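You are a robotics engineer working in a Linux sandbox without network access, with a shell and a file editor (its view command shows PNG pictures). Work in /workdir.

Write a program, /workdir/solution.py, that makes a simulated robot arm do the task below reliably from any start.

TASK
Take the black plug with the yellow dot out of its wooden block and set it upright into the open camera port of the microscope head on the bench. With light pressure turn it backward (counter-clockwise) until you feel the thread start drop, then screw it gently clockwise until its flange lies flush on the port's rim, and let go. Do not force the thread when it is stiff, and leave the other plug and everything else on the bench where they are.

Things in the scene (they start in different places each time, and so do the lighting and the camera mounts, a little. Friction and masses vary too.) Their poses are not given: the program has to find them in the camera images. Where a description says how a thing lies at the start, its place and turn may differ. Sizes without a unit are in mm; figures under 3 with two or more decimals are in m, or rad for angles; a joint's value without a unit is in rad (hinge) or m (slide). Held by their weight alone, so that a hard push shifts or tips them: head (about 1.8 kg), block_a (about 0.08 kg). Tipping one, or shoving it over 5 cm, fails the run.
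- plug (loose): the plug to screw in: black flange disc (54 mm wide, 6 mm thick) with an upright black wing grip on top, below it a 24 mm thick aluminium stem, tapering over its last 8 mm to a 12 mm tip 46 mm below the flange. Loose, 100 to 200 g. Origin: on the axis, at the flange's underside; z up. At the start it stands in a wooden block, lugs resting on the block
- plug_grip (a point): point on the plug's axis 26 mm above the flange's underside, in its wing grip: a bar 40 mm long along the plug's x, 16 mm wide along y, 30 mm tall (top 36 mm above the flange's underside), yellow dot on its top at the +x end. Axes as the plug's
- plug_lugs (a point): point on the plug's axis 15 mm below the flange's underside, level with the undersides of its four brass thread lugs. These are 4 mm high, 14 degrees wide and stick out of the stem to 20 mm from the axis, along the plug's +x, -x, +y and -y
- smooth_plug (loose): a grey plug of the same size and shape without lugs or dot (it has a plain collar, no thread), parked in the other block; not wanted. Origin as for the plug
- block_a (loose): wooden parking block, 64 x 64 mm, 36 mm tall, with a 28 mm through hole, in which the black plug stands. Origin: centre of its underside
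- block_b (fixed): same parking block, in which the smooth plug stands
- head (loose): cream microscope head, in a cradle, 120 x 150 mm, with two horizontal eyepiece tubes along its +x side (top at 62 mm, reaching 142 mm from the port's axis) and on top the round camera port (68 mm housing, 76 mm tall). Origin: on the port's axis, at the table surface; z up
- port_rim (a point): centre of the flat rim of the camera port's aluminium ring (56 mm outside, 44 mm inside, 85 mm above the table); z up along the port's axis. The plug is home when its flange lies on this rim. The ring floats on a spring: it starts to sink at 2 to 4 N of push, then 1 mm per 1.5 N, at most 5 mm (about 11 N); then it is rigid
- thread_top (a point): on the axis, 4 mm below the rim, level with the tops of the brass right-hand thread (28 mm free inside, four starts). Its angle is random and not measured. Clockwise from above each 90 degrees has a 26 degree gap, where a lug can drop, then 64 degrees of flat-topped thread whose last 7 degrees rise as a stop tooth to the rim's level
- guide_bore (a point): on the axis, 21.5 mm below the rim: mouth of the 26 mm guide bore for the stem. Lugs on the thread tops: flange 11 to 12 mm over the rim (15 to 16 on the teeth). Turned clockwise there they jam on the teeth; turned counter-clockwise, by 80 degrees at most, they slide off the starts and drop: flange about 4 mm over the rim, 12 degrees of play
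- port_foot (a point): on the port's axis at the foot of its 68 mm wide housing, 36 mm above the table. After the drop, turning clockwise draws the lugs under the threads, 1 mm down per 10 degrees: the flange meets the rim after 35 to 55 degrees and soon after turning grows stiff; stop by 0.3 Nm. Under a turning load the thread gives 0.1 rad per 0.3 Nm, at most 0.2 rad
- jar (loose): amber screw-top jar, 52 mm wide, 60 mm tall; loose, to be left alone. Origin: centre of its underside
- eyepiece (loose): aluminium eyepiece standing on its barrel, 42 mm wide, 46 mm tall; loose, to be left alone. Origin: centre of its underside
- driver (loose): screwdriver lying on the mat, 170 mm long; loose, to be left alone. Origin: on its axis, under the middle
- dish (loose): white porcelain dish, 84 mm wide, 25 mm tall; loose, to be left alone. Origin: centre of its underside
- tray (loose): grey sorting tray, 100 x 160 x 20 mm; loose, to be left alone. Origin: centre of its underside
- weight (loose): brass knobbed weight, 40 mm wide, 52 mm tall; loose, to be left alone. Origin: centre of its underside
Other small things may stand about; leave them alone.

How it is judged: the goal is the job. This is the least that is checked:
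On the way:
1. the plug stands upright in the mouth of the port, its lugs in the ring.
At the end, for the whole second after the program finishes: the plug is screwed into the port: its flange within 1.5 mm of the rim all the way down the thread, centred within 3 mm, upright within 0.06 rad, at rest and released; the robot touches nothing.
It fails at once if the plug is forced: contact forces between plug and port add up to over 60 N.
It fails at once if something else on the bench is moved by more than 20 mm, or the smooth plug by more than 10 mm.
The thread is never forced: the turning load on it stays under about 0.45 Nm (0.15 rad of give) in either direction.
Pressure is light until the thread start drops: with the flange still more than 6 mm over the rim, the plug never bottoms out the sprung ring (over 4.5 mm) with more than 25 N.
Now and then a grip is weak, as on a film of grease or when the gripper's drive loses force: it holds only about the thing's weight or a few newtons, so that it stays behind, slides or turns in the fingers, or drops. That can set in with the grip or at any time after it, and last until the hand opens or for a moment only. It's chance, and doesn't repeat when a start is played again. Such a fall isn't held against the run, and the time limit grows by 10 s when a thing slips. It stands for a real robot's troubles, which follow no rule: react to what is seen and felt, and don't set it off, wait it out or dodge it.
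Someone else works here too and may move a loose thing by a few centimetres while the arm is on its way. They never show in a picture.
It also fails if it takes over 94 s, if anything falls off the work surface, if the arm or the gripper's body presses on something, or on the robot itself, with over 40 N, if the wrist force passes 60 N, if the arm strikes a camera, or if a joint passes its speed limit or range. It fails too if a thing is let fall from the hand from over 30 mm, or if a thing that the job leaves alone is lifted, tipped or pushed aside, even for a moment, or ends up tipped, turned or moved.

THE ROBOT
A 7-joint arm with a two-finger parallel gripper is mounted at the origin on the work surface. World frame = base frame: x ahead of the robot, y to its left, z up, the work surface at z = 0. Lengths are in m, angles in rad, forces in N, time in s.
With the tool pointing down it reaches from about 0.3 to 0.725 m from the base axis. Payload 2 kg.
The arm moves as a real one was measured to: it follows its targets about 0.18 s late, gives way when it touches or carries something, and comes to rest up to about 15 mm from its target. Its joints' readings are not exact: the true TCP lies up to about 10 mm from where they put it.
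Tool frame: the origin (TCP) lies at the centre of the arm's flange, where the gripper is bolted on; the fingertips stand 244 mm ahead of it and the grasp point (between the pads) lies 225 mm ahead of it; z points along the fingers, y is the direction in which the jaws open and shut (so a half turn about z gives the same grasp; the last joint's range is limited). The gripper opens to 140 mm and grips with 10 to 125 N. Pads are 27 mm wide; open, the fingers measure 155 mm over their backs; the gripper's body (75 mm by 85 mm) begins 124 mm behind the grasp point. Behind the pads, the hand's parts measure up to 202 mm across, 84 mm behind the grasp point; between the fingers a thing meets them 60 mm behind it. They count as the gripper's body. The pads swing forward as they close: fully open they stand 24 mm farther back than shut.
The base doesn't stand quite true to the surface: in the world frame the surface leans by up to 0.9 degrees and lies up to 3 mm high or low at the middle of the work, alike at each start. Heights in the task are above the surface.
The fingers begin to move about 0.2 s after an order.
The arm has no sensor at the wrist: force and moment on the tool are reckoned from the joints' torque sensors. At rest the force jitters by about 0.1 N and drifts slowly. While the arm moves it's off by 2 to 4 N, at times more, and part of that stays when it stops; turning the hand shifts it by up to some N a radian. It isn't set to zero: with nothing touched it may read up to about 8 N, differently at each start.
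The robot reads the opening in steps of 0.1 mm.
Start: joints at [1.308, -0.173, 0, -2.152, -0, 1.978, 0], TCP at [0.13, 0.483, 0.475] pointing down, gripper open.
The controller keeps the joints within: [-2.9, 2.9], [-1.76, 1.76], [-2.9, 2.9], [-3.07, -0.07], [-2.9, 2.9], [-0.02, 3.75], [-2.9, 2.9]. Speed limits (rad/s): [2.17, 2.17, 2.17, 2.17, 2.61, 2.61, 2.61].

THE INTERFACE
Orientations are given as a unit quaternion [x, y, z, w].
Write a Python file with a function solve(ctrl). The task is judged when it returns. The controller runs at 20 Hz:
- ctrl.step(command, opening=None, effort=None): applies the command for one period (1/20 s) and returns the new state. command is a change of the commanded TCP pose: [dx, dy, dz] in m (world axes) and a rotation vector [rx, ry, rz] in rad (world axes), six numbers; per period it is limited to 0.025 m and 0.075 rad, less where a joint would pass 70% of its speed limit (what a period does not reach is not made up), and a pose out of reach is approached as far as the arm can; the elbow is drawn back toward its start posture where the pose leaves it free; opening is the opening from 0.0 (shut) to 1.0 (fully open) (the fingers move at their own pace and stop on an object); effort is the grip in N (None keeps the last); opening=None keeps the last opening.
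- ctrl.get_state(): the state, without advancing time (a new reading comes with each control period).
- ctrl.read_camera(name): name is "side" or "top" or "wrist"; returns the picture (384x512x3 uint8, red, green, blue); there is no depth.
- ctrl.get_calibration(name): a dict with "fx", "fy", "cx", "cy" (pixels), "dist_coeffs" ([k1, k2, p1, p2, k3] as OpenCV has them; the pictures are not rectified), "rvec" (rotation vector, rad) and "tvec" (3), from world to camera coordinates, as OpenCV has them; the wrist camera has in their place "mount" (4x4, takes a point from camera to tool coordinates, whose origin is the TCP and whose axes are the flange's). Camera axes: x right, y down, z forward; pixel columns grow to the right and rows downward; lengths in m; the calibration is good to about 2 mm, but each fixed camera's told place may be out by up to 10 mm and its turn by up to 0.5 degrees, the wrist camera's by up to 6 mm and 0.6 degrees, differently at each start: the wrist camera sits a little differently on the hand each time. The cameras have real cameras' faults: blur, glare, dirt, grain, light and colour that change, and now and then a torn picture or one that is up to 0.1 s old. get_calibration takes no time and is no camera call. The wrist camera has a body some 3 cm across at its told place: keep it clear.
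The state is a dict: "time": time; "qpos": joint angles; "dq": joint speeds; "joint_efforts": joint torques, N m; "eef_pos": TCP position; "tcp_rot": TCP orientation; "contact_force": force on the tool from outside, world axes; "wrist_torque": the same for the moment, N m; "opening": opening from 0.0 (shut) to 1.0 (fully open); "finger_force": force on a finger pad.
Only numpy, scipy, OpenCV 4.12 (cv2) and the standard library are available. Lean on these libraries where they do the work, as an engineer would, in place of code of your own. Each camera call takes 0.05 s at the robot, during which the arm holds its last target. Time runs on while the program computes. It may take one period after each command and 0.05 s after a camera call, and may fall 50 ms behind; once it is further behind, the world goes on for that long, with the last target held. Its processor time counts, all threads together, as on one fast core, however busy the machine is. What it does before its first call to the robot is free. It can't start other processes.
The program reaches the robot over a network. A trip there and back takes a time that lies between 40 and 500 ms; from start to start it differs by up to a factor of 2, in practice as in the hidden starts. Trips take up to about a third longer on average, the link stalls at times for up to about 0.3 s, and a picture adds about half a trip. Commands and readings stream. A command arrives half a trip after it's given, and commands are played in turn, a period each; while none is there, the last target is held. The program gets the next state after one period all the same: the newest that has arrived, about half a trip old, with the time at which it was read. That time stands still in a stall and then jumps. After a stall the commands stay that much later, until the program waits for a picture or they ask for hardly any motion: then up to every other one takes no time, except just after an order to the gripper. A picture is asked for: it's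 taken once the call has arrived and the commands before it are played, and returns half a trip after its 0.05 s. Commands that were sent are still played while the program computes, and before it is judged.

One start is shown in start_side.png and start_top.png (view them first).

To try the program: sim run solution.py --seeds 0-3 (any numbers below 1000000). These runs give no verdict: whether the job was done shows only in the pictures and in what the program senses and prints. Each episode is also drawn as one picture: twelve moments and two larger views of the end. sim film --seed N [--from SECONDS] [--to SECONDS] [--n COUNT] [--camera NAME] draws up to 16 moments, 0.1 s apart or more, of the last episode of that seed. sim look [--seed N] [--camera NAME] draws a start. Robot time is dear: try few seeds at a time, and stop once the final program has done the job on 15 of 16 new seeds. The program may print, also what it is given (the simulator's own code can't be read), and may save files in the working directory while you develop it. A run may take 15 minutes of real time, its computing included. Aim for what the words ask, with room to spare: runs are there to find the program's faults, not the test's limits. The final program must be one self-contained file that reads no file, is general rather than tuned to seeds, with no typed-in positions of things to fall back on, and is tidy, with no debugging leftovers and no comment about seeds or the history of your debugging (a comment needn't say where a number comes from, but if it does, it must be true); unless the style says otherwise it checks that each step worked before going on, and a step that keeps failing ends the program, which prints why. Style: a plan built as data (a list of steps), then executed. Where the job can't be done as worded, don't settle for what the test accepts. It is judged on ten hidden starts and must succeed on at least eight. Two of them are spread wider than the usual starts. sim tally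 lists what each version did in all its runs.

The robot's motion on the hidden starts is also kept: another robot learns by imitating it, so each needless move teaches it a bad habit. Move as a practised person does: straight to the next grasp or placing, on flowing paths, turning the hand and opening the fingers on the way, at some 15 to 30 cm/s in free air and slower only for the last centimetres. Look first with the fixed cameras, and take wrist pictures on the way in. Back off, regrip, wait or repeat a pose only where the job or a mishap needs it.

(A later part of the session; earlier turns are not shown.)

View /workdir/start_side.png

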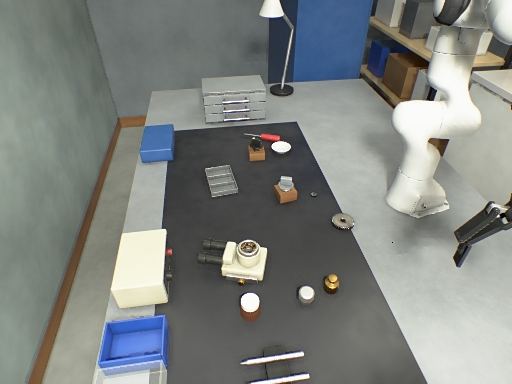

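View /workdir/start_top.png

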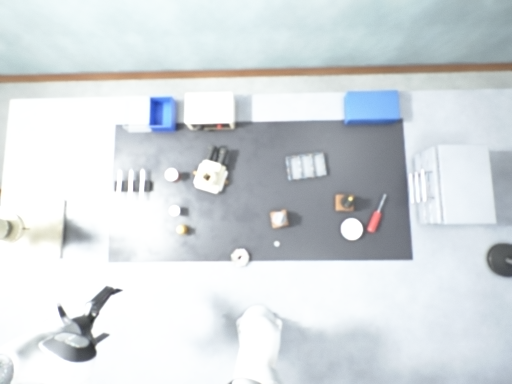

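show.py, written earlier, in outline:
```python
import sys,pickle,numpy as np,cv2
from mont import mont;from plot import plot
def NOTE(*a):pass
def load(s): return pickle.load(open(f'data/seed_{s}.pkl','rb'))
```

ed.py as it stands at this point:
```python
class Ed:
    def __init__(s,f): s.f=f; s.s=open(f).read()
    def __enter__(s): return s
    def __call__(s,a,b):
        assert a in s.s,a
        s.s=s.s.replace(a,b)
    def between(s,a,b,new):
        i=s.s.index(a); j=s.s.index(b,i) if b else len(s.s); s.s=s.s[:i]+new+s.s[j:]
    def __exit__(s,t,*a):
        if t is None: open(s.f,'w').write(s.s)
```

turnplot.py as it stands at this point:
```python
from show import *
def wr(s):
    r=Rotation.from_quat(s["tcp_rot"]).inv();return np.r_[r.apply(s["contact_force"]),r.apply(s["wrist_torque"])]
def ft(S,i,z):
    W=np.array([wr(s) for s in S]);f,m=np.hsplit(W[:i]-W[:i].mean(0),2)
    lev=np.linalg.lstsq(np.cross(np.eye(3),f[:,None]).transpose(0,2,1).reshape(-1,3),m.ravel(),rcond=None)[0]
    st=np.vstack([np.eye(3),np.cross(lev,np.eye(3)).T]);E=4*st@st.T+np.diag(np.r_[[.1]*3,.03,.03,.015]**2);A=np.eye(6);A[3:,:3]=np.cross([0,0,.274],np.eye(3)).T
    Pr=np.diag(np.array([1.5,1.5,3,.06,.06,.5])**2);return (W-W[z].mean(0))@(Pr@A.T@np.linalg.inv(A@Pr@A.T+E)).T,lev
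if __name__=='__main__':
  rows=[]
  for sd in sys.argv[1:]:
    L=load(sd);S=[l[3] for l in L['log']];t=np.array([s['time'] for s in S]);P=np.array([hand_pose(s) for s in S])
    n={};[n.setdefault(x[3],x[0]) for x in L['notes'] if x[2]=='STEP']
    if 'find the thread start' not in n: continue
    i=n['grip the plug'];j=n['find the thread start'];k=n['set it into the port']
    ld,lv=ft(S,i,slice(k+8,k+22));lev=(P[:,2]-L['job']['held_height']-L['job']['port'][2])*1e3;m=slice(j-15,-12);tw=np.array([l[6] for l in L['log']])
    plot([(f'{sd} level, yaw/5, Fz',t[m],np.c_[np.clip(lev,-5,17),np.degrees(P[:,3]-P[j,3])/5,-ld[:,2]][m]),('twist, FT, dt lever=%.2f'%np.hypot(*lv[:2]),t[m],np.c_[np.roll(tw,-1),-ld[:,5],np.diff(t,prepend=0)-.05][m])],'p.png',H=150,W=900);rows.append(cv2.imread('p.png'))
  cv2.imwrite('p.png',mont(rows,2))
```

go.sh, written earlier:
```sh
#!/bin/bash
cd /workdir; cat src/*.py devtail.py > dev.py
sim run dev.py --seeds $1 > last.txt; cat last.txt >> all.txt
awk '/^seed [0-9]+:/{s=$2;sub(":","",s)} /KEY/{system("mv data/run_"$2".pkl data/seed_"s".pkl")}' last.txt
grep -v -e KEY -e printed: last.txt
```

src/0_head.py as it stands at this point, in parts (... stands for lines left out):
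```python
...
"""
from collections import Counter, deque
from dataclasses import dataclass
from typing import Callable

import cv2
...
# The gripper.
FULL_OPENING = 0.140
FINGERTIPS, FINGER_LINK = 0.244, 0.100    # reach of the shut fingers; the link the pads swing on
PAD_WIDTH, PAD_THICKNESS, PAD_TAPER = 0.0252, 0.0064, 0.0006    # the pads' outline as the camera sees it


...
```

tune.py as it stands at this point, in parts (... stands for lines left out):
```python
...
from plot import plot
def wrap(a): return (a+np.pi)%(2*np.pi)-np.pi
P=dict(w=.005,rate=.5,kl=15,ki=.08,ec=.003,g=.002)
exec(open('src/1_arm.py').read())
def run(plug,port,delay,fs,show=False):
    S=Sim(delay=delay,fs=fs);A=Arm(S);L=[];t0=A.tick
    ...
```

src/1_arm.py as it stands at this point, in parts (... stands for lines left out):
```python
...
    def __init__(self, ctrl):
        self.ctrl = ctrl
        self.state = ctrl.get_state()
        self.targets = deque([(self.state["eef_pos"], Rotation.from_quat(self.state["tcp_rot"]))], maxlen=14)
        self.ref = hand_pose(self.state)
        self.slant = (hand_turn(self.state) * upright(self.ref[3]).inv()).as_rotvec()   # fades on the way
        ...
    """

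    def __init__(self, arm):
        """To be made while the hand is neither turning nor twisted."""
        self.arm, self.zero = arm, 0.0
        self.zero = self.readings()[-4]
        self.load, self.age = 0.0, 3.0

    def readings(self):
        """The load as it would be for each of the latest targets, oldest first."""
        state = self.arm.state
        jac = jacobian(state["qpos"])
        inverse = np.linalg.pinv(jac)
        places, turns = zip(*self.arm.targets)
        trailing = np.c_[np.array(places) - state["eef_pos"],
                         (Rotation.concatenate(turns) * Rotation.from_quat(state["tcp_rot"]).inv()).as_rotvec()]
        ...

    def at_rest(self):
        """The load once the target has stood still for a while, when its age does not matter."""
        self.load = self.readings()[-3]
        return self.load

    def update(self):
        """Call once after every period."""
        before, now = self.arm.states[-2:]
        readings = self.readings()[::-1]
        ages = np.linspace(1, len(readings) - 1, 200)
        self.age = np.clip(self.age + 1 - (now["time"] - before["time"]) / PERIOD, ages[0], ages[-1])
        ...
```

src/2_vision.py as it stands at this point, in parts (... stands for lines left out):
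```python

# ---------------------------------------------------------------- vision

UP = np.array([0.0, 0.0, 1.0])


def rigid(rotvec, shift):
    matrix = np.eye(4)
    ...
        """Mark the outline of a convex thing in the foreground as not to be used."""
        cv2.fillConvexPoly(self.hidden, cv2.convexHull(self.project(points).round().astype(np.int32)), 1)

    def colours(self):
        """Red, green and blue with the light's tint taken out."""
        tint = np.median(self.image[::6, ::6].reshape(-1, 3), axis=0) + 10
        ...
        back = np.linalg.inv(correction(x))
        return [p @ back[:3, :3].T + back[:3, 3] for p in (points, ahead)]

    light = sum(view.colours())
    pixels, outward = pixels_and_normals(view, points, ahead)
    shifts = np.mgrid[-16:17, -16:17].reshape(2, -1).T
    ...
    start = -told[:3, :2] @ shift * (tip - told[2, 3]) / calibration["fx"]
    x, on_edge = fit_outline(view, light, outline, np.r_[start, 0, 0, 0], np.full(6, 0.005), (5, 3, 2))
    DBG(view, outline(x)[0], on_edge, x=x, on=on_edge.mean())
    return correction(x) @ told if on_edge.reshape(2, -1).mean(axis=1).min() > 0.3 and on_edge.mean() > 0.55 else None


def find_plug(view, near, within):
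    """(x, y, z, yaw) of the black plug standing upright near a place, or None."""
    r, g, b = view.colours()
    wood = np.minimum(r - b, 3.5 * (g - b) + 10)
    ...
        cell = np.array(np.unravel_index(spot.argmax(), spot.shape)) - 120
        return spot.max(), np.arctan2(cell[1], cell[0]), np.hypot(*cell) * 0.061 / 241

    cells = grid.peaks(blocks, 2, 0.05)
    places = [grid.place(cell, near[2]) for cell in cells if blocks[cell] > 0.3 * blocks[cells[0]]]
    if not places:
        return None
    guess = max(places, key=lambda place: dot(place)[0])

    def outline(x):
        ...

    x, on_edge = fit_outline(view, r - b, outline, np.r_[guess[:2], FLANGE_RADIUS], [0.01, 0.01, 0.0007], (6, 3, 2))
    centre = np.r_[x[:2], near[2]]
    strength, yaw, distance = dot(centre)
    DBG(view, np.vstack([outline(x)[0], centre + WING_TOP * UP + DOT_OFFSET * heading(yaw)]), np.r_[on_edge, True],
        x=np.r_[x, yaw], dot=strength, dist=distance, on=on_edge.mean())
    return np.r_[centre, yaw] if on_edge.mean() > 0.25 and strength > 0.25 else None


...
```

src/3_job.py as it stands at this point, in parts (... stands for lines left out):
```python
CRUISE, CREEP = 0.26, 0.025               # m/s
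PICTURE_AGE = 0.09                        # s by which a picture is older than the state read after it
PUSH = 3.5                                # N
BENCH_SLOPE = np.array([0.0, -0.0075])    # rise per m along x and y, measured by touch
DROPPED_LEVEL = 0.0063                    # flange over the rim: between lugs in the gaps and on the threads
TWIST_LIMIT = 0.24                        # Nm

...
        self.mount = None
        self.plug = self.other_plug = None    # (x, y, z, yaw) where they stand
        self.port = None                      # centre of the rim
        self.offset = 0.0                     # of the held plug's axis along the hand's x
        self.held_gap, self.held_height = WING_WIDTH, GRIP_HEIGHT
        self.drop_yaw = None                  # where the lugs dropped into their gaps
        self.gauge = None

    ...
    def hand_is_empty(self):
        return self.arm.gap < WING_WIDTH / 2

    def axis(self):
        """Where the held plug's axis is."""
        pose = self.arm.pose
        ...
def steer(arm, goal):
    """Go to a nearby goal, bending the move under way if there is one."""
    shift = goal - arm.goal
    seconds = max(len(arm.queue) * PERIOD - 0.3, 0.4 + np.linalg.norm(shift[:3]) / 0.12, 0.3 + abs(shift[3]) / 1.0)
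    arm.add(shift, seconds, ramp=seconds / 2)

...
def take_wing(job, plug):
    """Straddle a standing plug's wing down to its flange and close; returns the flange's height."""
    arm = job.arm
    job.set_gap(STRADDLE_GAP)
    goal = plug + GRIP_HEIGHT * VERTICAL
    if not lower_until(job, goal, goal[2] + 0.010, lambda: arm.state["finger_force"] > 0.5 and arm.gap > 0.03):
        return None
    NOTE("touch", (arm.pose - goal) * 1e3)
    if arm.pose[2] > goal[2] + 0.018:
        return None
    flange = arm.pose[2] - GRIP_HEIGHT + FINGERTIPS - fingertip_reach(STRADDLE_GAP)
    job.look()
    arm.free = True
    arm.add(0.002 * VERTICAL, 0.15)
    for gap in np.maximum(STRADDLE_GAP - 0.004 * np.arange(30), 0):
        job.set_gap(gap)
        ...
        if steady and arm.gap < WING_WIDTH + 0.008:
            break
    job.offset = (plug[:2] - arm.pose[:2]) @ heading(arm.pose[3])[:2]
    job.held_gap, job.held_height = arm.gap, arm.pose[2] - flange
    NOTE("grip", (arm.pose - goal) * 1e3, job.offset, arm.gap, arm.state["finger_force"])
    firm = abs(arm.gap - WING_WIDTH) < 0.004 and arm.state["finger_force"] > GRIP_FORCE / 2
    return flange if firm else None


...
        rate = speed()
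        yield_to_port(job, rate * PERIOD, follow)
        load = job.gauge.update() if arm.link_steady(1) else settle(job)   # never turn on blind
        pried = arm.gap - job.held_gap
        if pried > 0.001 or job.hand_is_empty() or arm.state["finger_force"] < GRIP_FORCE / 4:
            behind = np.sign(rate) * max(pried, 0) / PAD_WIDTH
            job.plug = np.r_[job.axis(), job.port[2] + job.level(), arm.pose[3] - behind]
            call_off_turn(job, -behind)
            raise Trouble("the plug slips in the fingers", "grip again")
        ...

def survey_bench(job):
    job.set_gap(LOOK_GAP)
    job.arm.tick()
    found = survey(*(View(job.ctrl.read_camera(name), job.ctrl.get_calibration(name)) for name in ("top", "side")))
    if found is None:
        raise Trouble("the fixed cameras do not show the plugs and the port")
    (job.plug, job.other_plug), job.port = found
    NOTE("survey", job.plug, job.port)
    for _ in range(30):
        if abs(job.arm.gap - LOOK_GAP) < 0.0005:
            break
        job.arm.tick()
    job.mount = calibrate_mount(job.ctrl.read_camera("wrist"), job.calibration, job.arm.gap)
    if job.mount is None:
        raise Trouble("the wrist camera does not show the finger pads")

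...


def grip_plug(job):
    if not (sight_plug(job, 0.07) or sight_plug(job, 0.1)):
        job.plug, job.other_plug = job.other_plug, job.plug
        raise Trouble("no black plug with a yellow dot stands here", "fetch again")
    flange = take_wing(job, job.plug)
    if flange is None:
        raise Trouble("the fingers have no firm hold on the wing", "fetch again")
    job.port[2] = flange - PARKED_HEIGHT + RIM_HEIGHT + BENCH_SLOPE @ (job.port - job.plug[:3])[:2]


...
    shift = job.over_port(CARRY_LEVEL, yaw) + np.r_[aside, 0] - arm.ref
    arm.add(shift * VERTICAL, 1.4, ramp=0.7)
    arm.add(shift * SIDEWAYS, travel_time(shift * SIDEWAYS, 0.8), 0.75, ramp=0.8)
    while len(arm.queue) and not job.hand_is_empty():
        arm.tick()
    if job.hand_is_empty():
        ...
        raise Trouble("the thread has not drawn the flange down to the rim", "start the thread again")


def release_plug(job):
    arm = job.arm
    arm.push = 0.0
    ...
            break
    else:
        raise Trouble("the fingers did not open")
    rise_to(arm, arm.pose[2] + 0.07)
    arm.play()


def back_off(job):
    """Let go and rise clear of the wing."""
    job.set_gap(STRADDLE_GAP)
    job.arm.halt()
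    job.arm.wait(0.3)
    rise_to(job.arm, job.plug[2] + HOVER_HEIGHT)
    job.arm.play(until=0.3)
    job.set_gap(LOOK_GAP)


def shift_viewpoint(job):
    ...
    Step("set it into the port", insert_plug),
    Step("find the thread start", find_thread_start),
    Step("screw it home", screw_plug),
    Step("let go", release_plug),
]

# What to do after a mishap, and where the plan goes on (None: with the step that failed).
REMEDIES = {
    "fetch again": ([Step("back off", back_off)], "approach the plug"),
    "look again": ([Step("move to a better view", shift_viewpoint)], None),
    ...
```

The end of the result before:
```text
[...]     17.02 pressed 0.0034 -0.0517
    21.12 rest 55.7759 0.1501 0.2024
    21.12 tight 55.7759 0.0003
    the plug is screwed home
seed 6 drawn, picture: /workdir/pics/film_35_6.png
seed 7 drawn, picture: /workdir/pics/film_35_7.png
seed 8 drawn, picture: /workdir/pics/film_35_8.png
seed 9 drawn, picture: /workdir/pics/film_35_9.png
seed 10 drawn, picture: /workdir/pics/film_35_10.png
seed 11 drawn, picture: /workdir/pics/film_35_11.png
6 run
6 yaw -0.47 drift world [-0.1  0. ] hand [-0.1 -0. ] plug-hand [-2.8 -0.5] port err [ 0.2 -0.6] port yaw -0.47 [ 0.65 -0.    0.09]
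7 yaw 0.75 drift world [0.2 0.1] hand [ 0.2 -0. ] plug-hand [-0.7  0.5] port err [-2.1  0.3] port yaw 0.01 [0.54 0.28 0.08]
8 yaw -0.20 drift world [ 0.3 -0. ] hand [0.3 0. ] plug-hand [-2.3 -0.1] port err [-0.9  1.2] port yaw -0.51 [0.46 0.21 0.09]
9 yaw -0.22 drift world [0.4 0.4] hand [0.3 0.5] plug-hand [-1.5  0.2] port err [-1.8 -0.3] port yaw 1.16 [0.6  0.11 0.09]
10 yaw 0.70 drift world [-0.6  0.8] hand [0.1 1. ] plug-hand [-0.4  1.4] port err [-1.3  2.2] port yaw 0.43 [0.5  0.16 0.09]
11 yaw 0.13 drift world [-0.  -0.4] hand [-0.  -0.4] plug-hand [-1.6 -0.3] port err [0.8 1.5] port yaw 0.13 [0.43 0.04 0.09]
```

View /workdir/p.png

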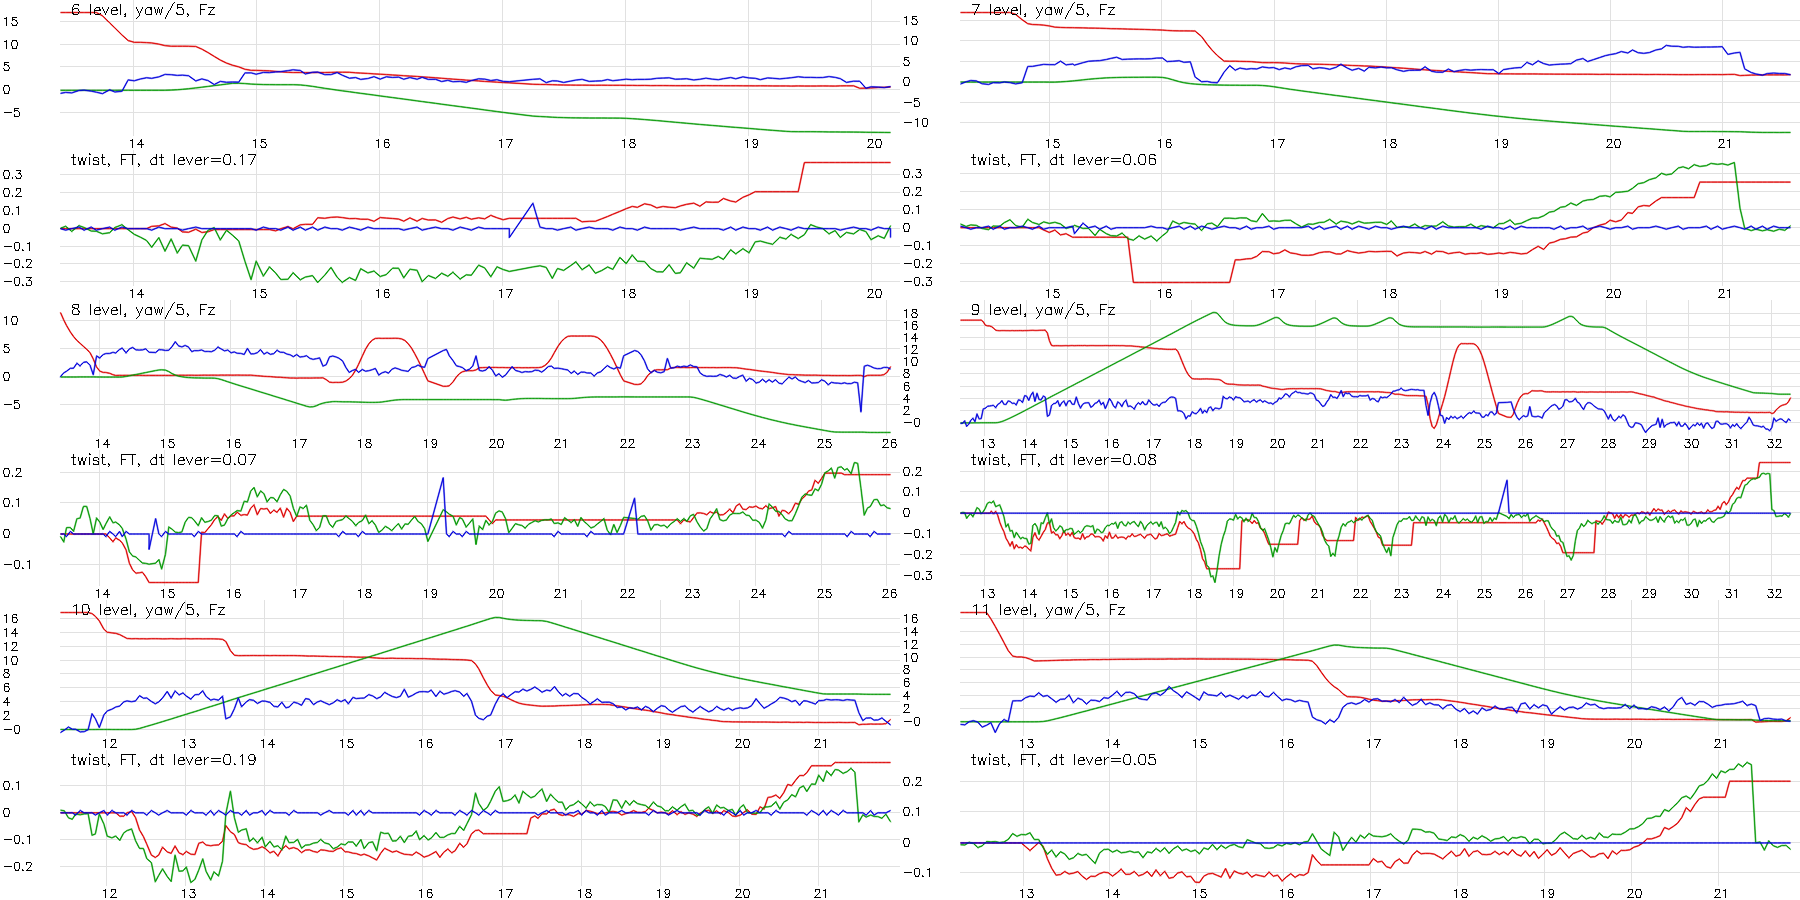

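```bash
cd /workdir; python3 - <<'E'
from show import *
L=load(8)
for l in L['log']:
    s=l[3]
    if 16.7<s['time']<17.5 or 19.7<s['time']<20.4: print('%.2f gap %.1f ff %.1f yaw %.1f'%(s['time'],s['opening']*140,s['finger_force'],np.degrees(hand_pose(s)[3])))
E
sim tally | tail -3
```

```text
16.75 gap 13.7 ff 60.5 yaw -30.4
16.80 gap 13.7 ff 60.5 yaw -31.3
16.85 gap 13.7 ff 60.5 yaw -32.2
16.90 gap 13.7 ff 60.5 yaw -33.1
16.95 gap 13.7 ff 60.5 yaw -34.1
17.00 gap 15.4 ff 18.3 yaw -35.0
17.05 gap 15.6 ff 11.3 yaw -35.9
17.10 gap 15.7 ff 10.2 yaw -36.8
17.15 gap 15.7 ff 9.9 yaw -37.7
17.20 gap 15.7 ff 9.9 yaw -38.3
17.25 gap 15.7 ff 9.9 yaw -38.2
17.30 gap 15.7 ff 10.0 yaw -37.2
17.35 gap 15.7 ff 10.0 yaw -36.0
17.40 gap 23.6 ff 0.7 yaw -35.0
17.45 gap 34.7 ff 0.2 yaw -34.3
19.73 gap 15.5 ff 12.2 yaw -31.8
19.78 gap 13.7 ff 60.2 yaw -31.8
19.83 gap 13.7 ff 60.1 yaw -31.8
19.88 gap 13.7 ff 60.1 yaw -31.8
19.93 gap 13.7 ff 60.2 yaw -31.8
19.98 gap 13.7 ff 60.2 yaw -31.8
20.03 gap 15.0 ff 25.4 yaw -31.8
20.08 gap 15.2 ff 21.3 yaw -31.8
20.13 gap 15.2 ff 20.7 yaw -32.2
20.18 gap 15.2 ff 20.6 yaw -32.3
20.23 gap 15.2 ff 20.6 yaw -32.1
20.28 gap 15.2 ff 20.6 yaw -31.7
20.33 gap 16.1 ff 2.8 yaw -31.3
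20.38 gap 27.2 ff 0.0 yaw -31.1
version 10, dev.py: 6 runs, on seeds 6-11; peak wrist force 9 N, highest fall 0 mm, largest shift of a thing to be left alone 0 mm
version 11, dev.py: 6 runs, on seeds 6-11; peak wrist force 9 N, highest fall 0 mm, largest shift of a thing to be left alone 1 mm
The program as it stands hasn't run.
```

```bash
cd /workdir; python3 - <<'E'
from ed import Ed
with Ed('src/0_head.py') as r:
    r("PAD_WIDTH, PAD_THICKNESS","PAD_STIFFNESS = 25e3                      # N per m of gap\nPAD_WIDTH, PAD_THICKNESS")
with Ed('src/1_arm.py') as r:
    r('''deque([(self.state["eef_pos"], Rotation.from_quat(self.state["tcp_rot"]))], maxlen=14)''','''[(self.state["eef_pos"], Rotation.from_quat(self.state["tcp_rot"]))]''')
    r.between('''        """To be made while''','''        jac = jacobian(state["qpos"])
        inverse''','''        """To be made just after a descent in which the hand did not turn."""
        self.arm, self.zero = arm, 0.0
        self.zero = np.median([self.readings(ago)[3] for ago in range(4, 28, 3)])
        self.load, self.age = 0.0, 3.0

    def readings(self, ago=0):
        """The load as it would be for each of the latest targets, newest first."""
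        state = self.arm.states[-1 - ago]
''')
    r("zip(*self.arm.targets)","zip(*self.arm.targets[-1 - ago:-15 - ago:-1])")
    r("self.readings()[-3]","self.readings()[2]")
    r("self.readings()[::-1]","self.readings()")
with Ed('src/2_vision.py') as r:
    r.between("def find_plug","    cells = grid.peaks(blocks, 2, 0.05)",'''def find_dot(view, centre):
    """Strength and direction of the yellow dot, for a plug whose flange is at `centre`."""
    r, g, b = view.colours
    patch = Plan2D(centre, 0.03, 0.001)
    yellow = np.log(positive(patch.draw(view, 2 * g - b, centre[2] + WING_TOP)) + 25)
    spot = patch.ring(yellow, 0, DOT_RADIUS) - patch.ring(yellow, DOT_RADIUS + 0.001, DOT_RADIUS + 0.003)
    spot[abs(patch.radii() - DOT_OFFSET) > 0.006] = 0
    spot = cv2.resize(spot, (241, 241), interpolation=cv2.INTER_CUBIC)
    cell = np.array(np.unravel_index(spot.argmax(), spot.shape)) - 120
    return spot.max(), np.arctan2(cell[1], cell[0])


def find_plug(view, near, within):
    """(x, y, z, yaw) of the black plug standing in its block near a place, or None."""
    r, g, b = view.colours
    grid = Plan2D(near, within + 0.04, 0.002)
    wood = positive(grid.draw(view, np.minimum(r - b, 3.5 * (g - b) + 10), near[2] + FLANGE_THICKNESS / 2))
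    blocks = grid.ring(wood, 0.028, 0.036) - grid.ring(wood, 0.016, 0.026) - 0.5 * grid.ring(wood, 0.055, 0.062)
''')
    r("dot(place)[0]","find_dot(view, place)[0]");r("strength, yaw, distance = dot(centre)","strength, yaw = find_dot(view, centre)");r(" dist=distance,","")
    r("view.colours()","view.colours");r("    def colours(self):","    @cached_property\n    def colours(self):")
    r("strength > 0.25","strength > DOT_STRENGTH")
    r("UP = np.array([0.0, 0.0, 1.0])\n","UP = np.array([0.0, 0.0, 1.0])\nDOT_STRENGTH = 0.25                       # least log contrast of the yellow dot\n")
    r("    return correction(x) @ told if on_edge.reshape(2, -1).mean(axis=1).min() > 0.3 and on_edge.mean() > 0.55 else None",
      "    both_seen = on_edge.reshape(2, -1).mean(axis=1).min() > 0.3 and on_edge.mean() > 0.55\n    return correction(x) @ told if both_seen and abs(x[:3]).max() < 0.012 else None")
with Ed('src/0_head.py') as r:
    r("from typing","from functools import cached_property\nfrom typing")
with Ed('src/3_job.py') as r:
    r("BENCH_SLOPE = np.array([0.0, -0.0075])","BENCH_SLOPE = np.array([0.006, -0.0085])")
    r("DROPPED_LEVEL = 0.0063                    # flange over the rim: between lugs in the gaps and on the threads","DROPPED_LEVEL = 0.0058                    # flange over the rim: below this the lugs have dropped\nENTERING_LEVEL = 0.0087                   # below this they have left the thread tops")
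    r("        self.held_gap, self.held_height = WING_WIDTH, GRIP_HEIGHT\n","        self.held_height = GRIP_HEIGHT        # of the grasp point over its flange\n        self.blocked_at = None                # where the port was seen when the plug last stopped short\n")
    r("job.held_gap, job.held_height = arm.gap, arm.pose[2] - flange","job.held_height = arm.pose[2] - flange")
    r('''    def axis(self):''','''    def grip_is_weak(self):
        return self.arm.state["finger_force"] < GRIP_FORCE / 2

    def pried(self):
        """How much wider the fingers stand than the wing lying flat between them would hold them."""
        return self.arm.gap - WING_WIDTH + self.arm.state["finger_force"] / PAD_STIFFNESS

    def axis(self):''')
    r('''    if arm.pose[2] > goal[2] + 0.018:
        return None
    flange = arm.pose[2] - GRIP_HEIGHT + FINGERTIPS - fingertip_reach(STRADDLE_GAP)
    job.look()
''','''    flange = arm.pose[2] - GRIP_HEIGHT + FINGERTIPS - fingertip_reach(STRADDLE_GAP)
    if abs(flange - plug[2]) > 0.016:
        return None
''')
    r('''    firm = abs(arm.gap - WING_WIDTH) < 0.004 and arm.state["finger_force"] > GRIP_FORCE / 2
    return flange if firm else None''','''    return flange if abs(job.pried()) < 0.002 and not job.grip_is_weak() else None''')
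    r('''        pried = arm.gap - job.held_gap
        if pried > 0.001 or job.hand_is_empty() or arm.state["finger_force"] < GRIP_FORCE / 4:
            behind = np.sign(rate) * max(pried, 0) / PAD_WIDTH
''','''        if job.pried() > 0.0012 or job.hand_is_empty():
            behind = np.sign(rate) * max(job.pried(), 0) / PAD_WIDTH + np.sign(rate) * abs(load) / TURN_STIFFNESS
''')
    r('''            break
        job.arm.tick()
    job.mount''','''            break
        job.arm.tick()
    job.arm.wait(PICTURE_AGE)
    job.mount''')
    r.between("    while len(arm.queue) and not job.hand_is_empty():","def release_plug",'''    while len(arm.queue):
        arm.tick()
        over_block = np.linalg.norm(arm.ref[:2] - job.plug[:2]) < 0.006
        if job.hand_is_empty():
            arm.halt()
            raise Trouble("the plug has slipped out of the fingers", "fetch again")
        if job.grip_is_weak() and over_block:
            arm.halt()
            raise Trouble("the grip has gone weak", "put back")
    arm.wait(0.1)


def insert_plug(job):
    arm = job.arm
    seen = find_port(job.look(holding=True), job.port, 0.08)
    if seen is None:
        raise Trouble("the port is not in view", "look again")
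    job.port = seen
    goal = job.over_port(0.004, arm.ref[3])
    touched = lower_until(job, goal, goal[2] + 0.025, job.hand_is_empty)
    NOTE("seated", (arm.pose - goal) * 1e3, job.level())
    job.gauge = TwistGauge(arm)
    job.plug = np.r_[job.port + 0.009 * UP, arm.pose[3]]
    if job.hand_is_empty():
        raise Trouble("the plug has slipped out of the fingers", "find it in the port")
    if touched and job.level() < 0.019:
        return
    same_place = job.blocked_at is not None and np.linalg.norm(job.blocked_at - seen) < 0.004
    job.blocked_at = seen
    if touched and same_place and job.level() < 0.04:
        raise Trouble("the plug has slid down in the fingers", "grip it deeper")
    raise Trouble("the lugs did not get down to the thread", "look again")


def feel_for_drop(job, speed, most):
    """Turn until the plug starts to drop or a lug meets the side of its gap; False if neither happens."""
    levels, loads, felt = [], [], False
    entering = job.level() < ENTERING_LEVEL
    for load in turn_plug(job, lambda: speed * (0.65 if entering else 1), most, follow=0.05):
        levels.append(job.level())
        loads.append(load)
        low = levels[-1] < ENTERING_LEVEL
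        dropping = low and len(levels) > 6 and levels[-5] - levels[-1] > 0.0015
        stiffening = low and len(loads) > 12 and load > min(loads[-10:]) + 0.1
        felt = dropping or stiffening or load > (0.14 if entering else TWIST_LIMIT)
        if felt:
            break
    NOTE("event", np.degrees(job.arm.pose[3]), job.level(), load, dropping)
    relief = 0 if not felt else np.radians(1) if dropping else np.radians(3) + load / TURN_STIFFNESS
    call_off_turn(job, -np.sign(speed) * relief)
    job.arm.sliding = 1.0
    rest = settle(job)
    NOTE("pressed", job.level(), rest)
    return felt


def find_thread_start(job):
    arm = job.arm
    last = arm.pose[3] + np.radians(110)
    for more in (0, 1.5):
        arm.push, arm.sliding = PUSH + more, 0.6
        if not feel_for_drop(job, np.radians(18), max(last - arm.pose[3], np.radians(25))):
            raise Trouble("no thread start is felt", "set it in again")
        if DROPPED_LEVEL < job.level() < ENTERING_LEVEL + 0.001:     # hanging on the side of the gap
            feel_for_drop(job, -np.radians(18), np.radians(5))
        if job.level() < DROPPED_LEVEL:
            job.drop_yaw = arm.pose[3]
            return
    job.plug = np.r_[job.axis(), job.port[2] + 0.007, arm.pose[3]]
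    raise Trouble("the lugs do not drop", "grip again")


def screw_plug(job):
    arm = job.arm
    arm.push, arm.sliding = 0.6 * PUSH, 1.0
    loads, tight = [0.0], False

    def screwed():
        return np.degrees(job.drop_yaw - arm.pose[3])

    def speed():
        return -np.radians(np.interp(screwed(), (24, 38, 50), (18, 12, 9)))

    for load in turn_plug(job, speed, np.radians(80 - screwed()), follow=0.4):
        loads.append(load)
        if len(loads) > 6 and load > min(max(min(loads[-30:]), -0.03) + 0.17, 0.185):
            call_off_turn(job, -np.radians(1.5))
            rest = settle(job)
            NOTE("rest", screwed(), load, rest)
            tight = rest > 0.16
            if tight:
                break
            loads.clear()
    NOTE("tight", screwed(), job.level())
    if not (tight and screwed() > 30 and job.level() < 0.003):
        call_off_turn(job, max(job.gauge.load, 0) / TURN_STIFFNESS)
        settle(job)
        raise Trouble("the thread has not drawn the flange down to the rim", "start the thread again")


''')
    r("    rise_to(arm, arm.pose[2] + 0.07)\n    arm.play()\n",'''    job.plug = np.r_[job.port, arm.pose[3]]
    rise_to(arm, job.port[2] + HOVER_HEIGHT)
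    arm.play()
    arm.wait(0.2)


def see_plug_in_port(job):
    strength, yaw = find_dot(job.look(), job.plug[:3])
    NOTE("dot", strength, np.degrees(wrap(yaw - job.plug[3], np.pi)))
    if strength < DOT_STRENGTH:
        raise Trouble("the plug is not to be seen in the port")
    job.plug[3] += wrap(yaw - job.plug[3], np.pi)


def put_back(job):
    """Stand the held plug in its block again."""
    goal = job.plug + job.held_height * VERTICAL
    lower_until(job, goal, goal[2] + 0.01, job.hand_is_empty)
''')
    r('''    """Let go and rise clear of the wing."""
    job.set_gap(STRADDLE_GAP)
    job.arm.halt()
    job.arm.wait(0.3)
    rise_to(job.arm, job.plug[2] + HOVER_HEIGHT)
    job.arm.play(until=0.3)
    job.set_gap(LOOK_GAP)
''','''    """Let go, and go to where the plug's place can be seen from above."""
    arm = job.arm
    job.set_gap(STRADDLE_GAP)
    arm.wait(0.3)
    rise_to(arm, job.plug[2] + HOVER_HEIGHT)
    arm.play(until=0.3)
    job.set_gap(LOOK_GAP)
    steer(arm, job.plug + HOVER_HEIGHT * VERTICAL)
    arm.play()
''')
    r('''    job.set_gap(STRADDLE_GAP)
    arm.wait(0.35)
    rise_to(arm, job.plug[2] + GRIP_HEIGHT + 0.008)
    arm.play()
''','''    job.set_gap(STRADDLE_GAP)
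    arm.push, arm.sliding = 0.0, 1.0
    arm.wait(0.4)
''')
    r("max(len(arm.queue) * PERIOD - 0.3, 0.4 + np.linalg.norm(shift[:3]) / 0.12,","max(len(arm.queue) * PERIOD - 0.3, 0.4 + np.linalg.norm(shift[:3]) / 0.14,")
    r('''    if not (sight_plug(job, 0.07) or sight_plug(job, 0.1)):
        job.plug, job.other_plug = job.other_plug, job.plug
        raise Trouble("no black plug with a yellow dot stands here", "fetch again")
''','''    if not (sight_plug(job, 0.07) or sight_plug(job, 0.1)):
        if not job.was_held:                  # the fixed cameras may have mixed the plugs up
            job.plug, job.other_plug = job.other_plug, job.plug
        raise Trouble("the black plug does not stand here in its block", None if job.was_held else "fetch again")
''')
    r("    job.port[2] = flange -","    job.was_held = True\n    job.port[2] = flange -")
    r("        self.offset = 0.0 ","        self.was_held = False\n        self.offset = 0.0 ")
    r('''    Step("let go", release_plug),
''','''    Step("let go", release_plug),
    Step("see that it stayed", see_plug_in_port),
''')
    r.between("REMEDIES = {","def solve",'''BACK_OFF = Step("back off", back_off)
BETTER_VIEW = Step("move to a better view", shift_viewpoint)
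REGRIP = Step("grip it again in the port", regrip_in_port)
REMEDIES = {
    "fetch again": ([BACK_OFF], "grip the plug"),
    "put back": ([Step("put it back", put_back), BACK_OFF], "grip the plug"),
    "look again": ([BETTER_VIEW], None),
    "set it in again": ([BETTER_VIEW], "set it into the port"),
    "find it in the port": ([BACK_OFF, Step("look for it", see_plug_in_port), REGRIP], "find the thread start"),
    "grip it deeper": ([REGRIP], "find the thread start"),
    "grip again": ([REGRIP], None),
    "start the thread again": ([], "find the thread start"),
}


''')
E
./go.sh 7-14 | grep -v -e STEP -e peaks -e "'x'" -e survey -e drawn; python3 turnplot.py 7 8 9 10 11 12 13 14; python3 show.py v 8 9 10 11 12 13 14
```

View /workdir/p.png

View /workdir/m.png

```text
seed 7: ran (29.84 s)
    7.39 touch [ 0.8278 -0.094   3.35   -3.8736]
    8.08 grip [ 1.6721 -0.9443  4.1121 -3.5427] -0.0006 0.0137 60.2326
    14.70 seated [-0.664  -0.1423 10.1608 -3.8299] 0.0142
    16.75 event 21.1097 0.0129 0.2552 0.0
    17.70 pressed 0.0126 0.0382
    22.36 event 87.3009 0.0079 0.0898 1.0
    23.00 pressed 0.0034 -0.0759
    26.85 rest 52.7374 0.1764 0.2325
    26.85 tight 52.7374 0.002
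    28.31 dot 0.5651 11.809
    the plug is screwed home
seed 8: ran (26.52 s, 0.05 s of it while the program computed)
    7.17 touch [ 1.7587 -0.3433  2.1076 -3.0996]
    7.87 grip [ 2.8793  0.1451  3.0244 -3.0654] -0.0028 0.0137 60.1031
    carry it to the port: the grip has gone weak
    12.45 touch [ 0.4639 -0.1279  2.0688 -3.559 ]
    13.15 grip [ 1.6006  0.3975  2.9801 -2.0034] -0.0015 0.0137 59.9756
    18.98 seated [-0.2401  0.7765  4.9401 -2.4098] 0.0089
    19.43 event -9.0979 0.0065 0.0472 1.0
    19.98 pressed 0.0049 0.0151
    23.73 rest 51.3174 0.1999 0.1657
    23.73 tight 51.3174 0.0019
    25.08 dot 0.6496 -2.0943
    the plug is screwed home
seed 9: ran (25.15 s, 0.05 s of it while the program computed)
    7.24 touch [ 1.4837  0.002   1.7833 -3.4236]
    7.99 grip [ 2.3464  0.5058  3.0506 -3.1709] -0.0022 0.0137 60.016
    13.11 seated [ 0.0015 -0.0197 10.4759 -2.4225] 0.0145
    17.86 event 67.3936 0.0078 0.0357 1.0
    18.41 pressed 0.0043 -0.0553
    22.26 rest 52.5709 0.1587 0.1703
    22.26 tight 52.5709 0.0014
    23.66 dot 0.7244 7.6679
    the plug is screwed home
seed 10: ran (23.96 s, 0.05 s of it while the program computed)
    6.60 touch [ 0.4468  0.0242  0.6867 -4.7739]
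    7.29 grip [ 1.2174  0.2174  1.7531 -4.8801] -0.0011 0.0138 59.9361
    11.94 seated [-0.3847  0.4046 10.5149 -3.9973] 0.0145
    16.59 event 103.498 0.0081 0.0384 1.0
    17.19 pressed 0.004 0.0161
    21.14 rest 53.1698 0.1854 0.1872
    21.14 tight 53.1698 0.0015
    22.49 dot 0.8773 11.2555
    the plug is screwed home
seed 11: ran (24.0 s)
    7.16 touch [ 1.3319  0.135   1.76   -3.5931]
    7.86 grip [ 1.9258  0.3237  3.0245 -3.2996] -0.002 0.0137 60.1189
    12.84 seated [ 0.1757 -0.2887  7.202  -3.8155] 0.0112
    16.34 event 65.106 0.008 0.0822 1.0
    16.94 pressed 0.0046 -0.0136
    21.19 rest 55.6135 0.194 0.208
    21.19 tight 55.6135 0.0014
    22.54 dot 0.887 7.5363
    the plug is screwed home
seed 12: ran (21.36 s, 0.05 s of it while the program computed)
    7.05 touch [ 0.6231 -0.0408  2.1407 -3.9511]
    7.75 grip [ 1.3679 -0.785   3.1565 -4.0523] -0.0004 0.0137 60.2269
    13.39 seated [-0.0777  0.8425  0.6877 -1.8806] 0.0047
    13.94 event 3.6206 0.004 0.1435 0.0
    14.69 pressed 0.0041 -0.0074
    18.43 rest 51.8514 0.2116 0.338
    18.43 tight 51.8514 0.0017
    19.84 dot 0.8726 4.0474
    the plug is screwed home
seed 13: ran (20.13 s, 0.05 s of it while the program computed)
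    6.73 touch [ 0.5334  0.4093  0.9803 -2.4531]
    7.43 grip [ 1.2552  1.5534  2.0831 -2.9588] -0.0004 0.0138 59.6936
    12.09 seated [-0.2703  0.1782  6.913  -3.1869] 0.0109
    12.74 event -20.263 0.008 0.0046 1.0
    13.29 pressed 0.0047 -0.0124
    17.24 rest 53.2045 0.1933 0.2295
    17.24 tight 53.2045 0.0015
    18.64 dot 0.7014 4.4758
    the plug is screwed home
seed 14: ran (25.69 s, 0.05 s of it while the program computed)
    7.33 touch [ 0.9475 -0.0532  3.0681 -3.1411]
    8.03 grip [ 1.3695 -0.4644  4.0971 -3.1141] -0.0012 0.0137 60.118
    13.55 seated [ 0.3891  0.796   9.7127 -2.1903] 0.0137
    18.55 event 64.3946 0.0076 0.1074 1.0
    19.05 pressed 0.0034 -0.0298
    22.90 rest 52.4577 0.181 0.1854
    22.90 tight 52.4577 0.0008
    24.25 dot 0.6284 12.1584
    the plug is screwed home
8 run
```

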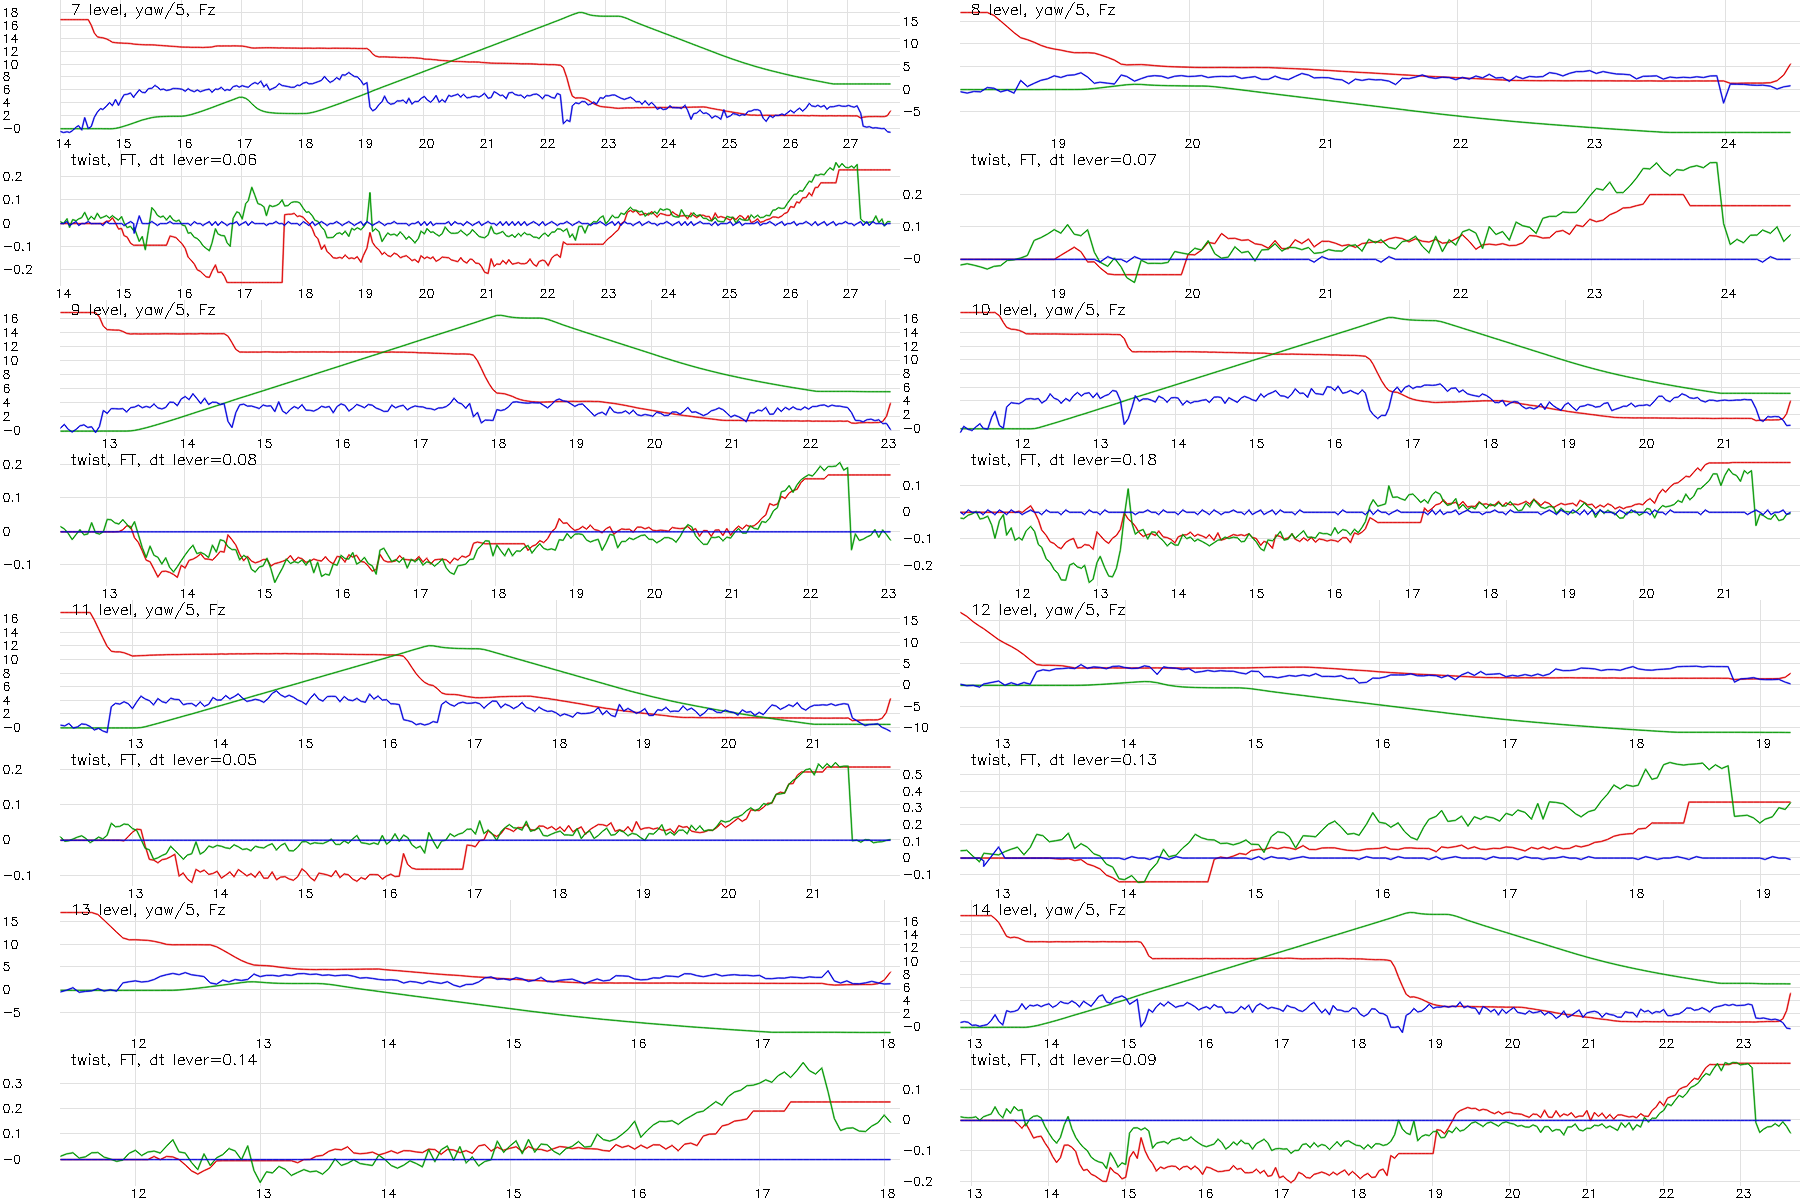

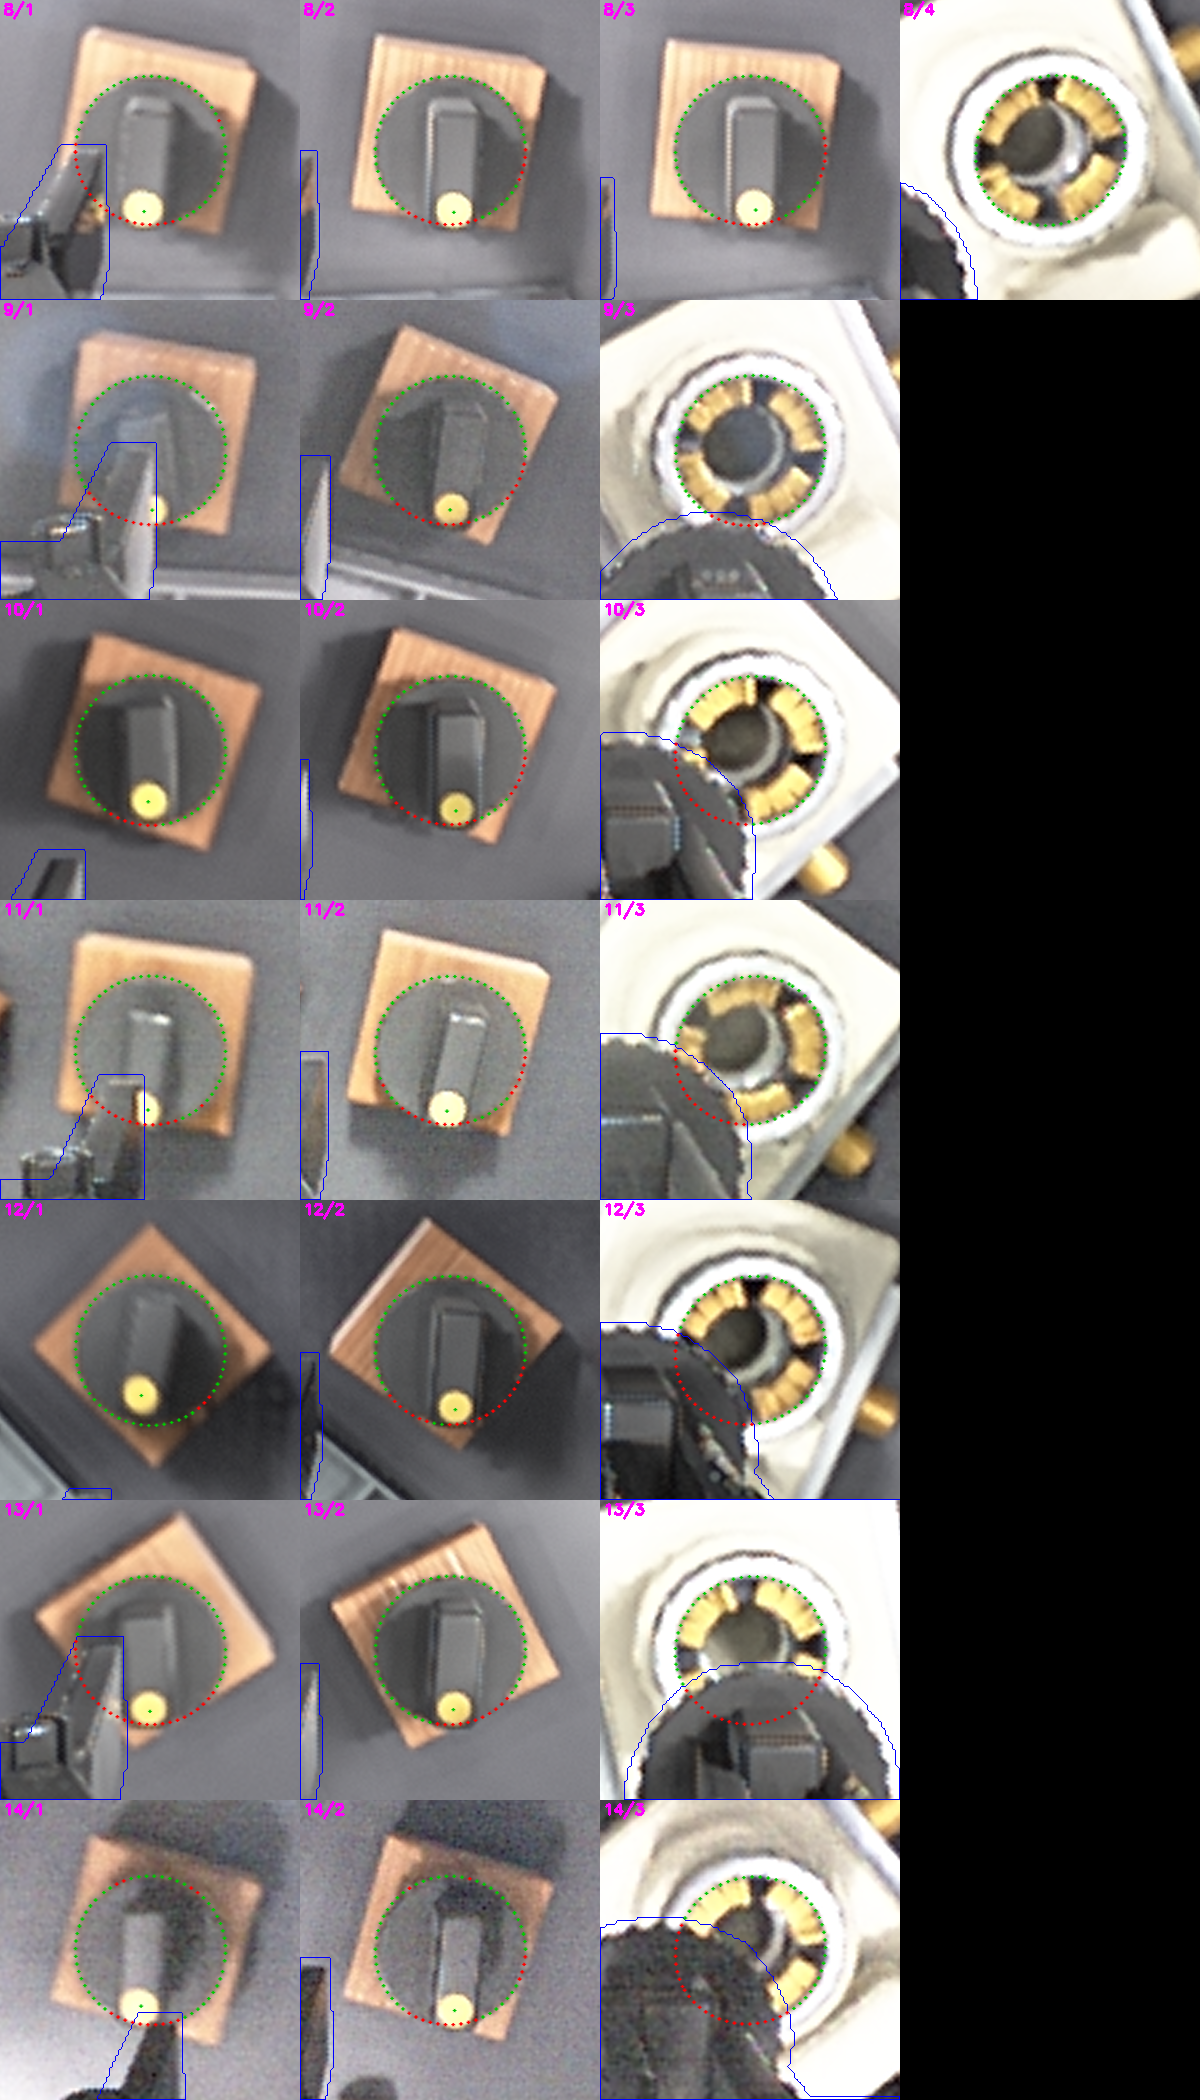

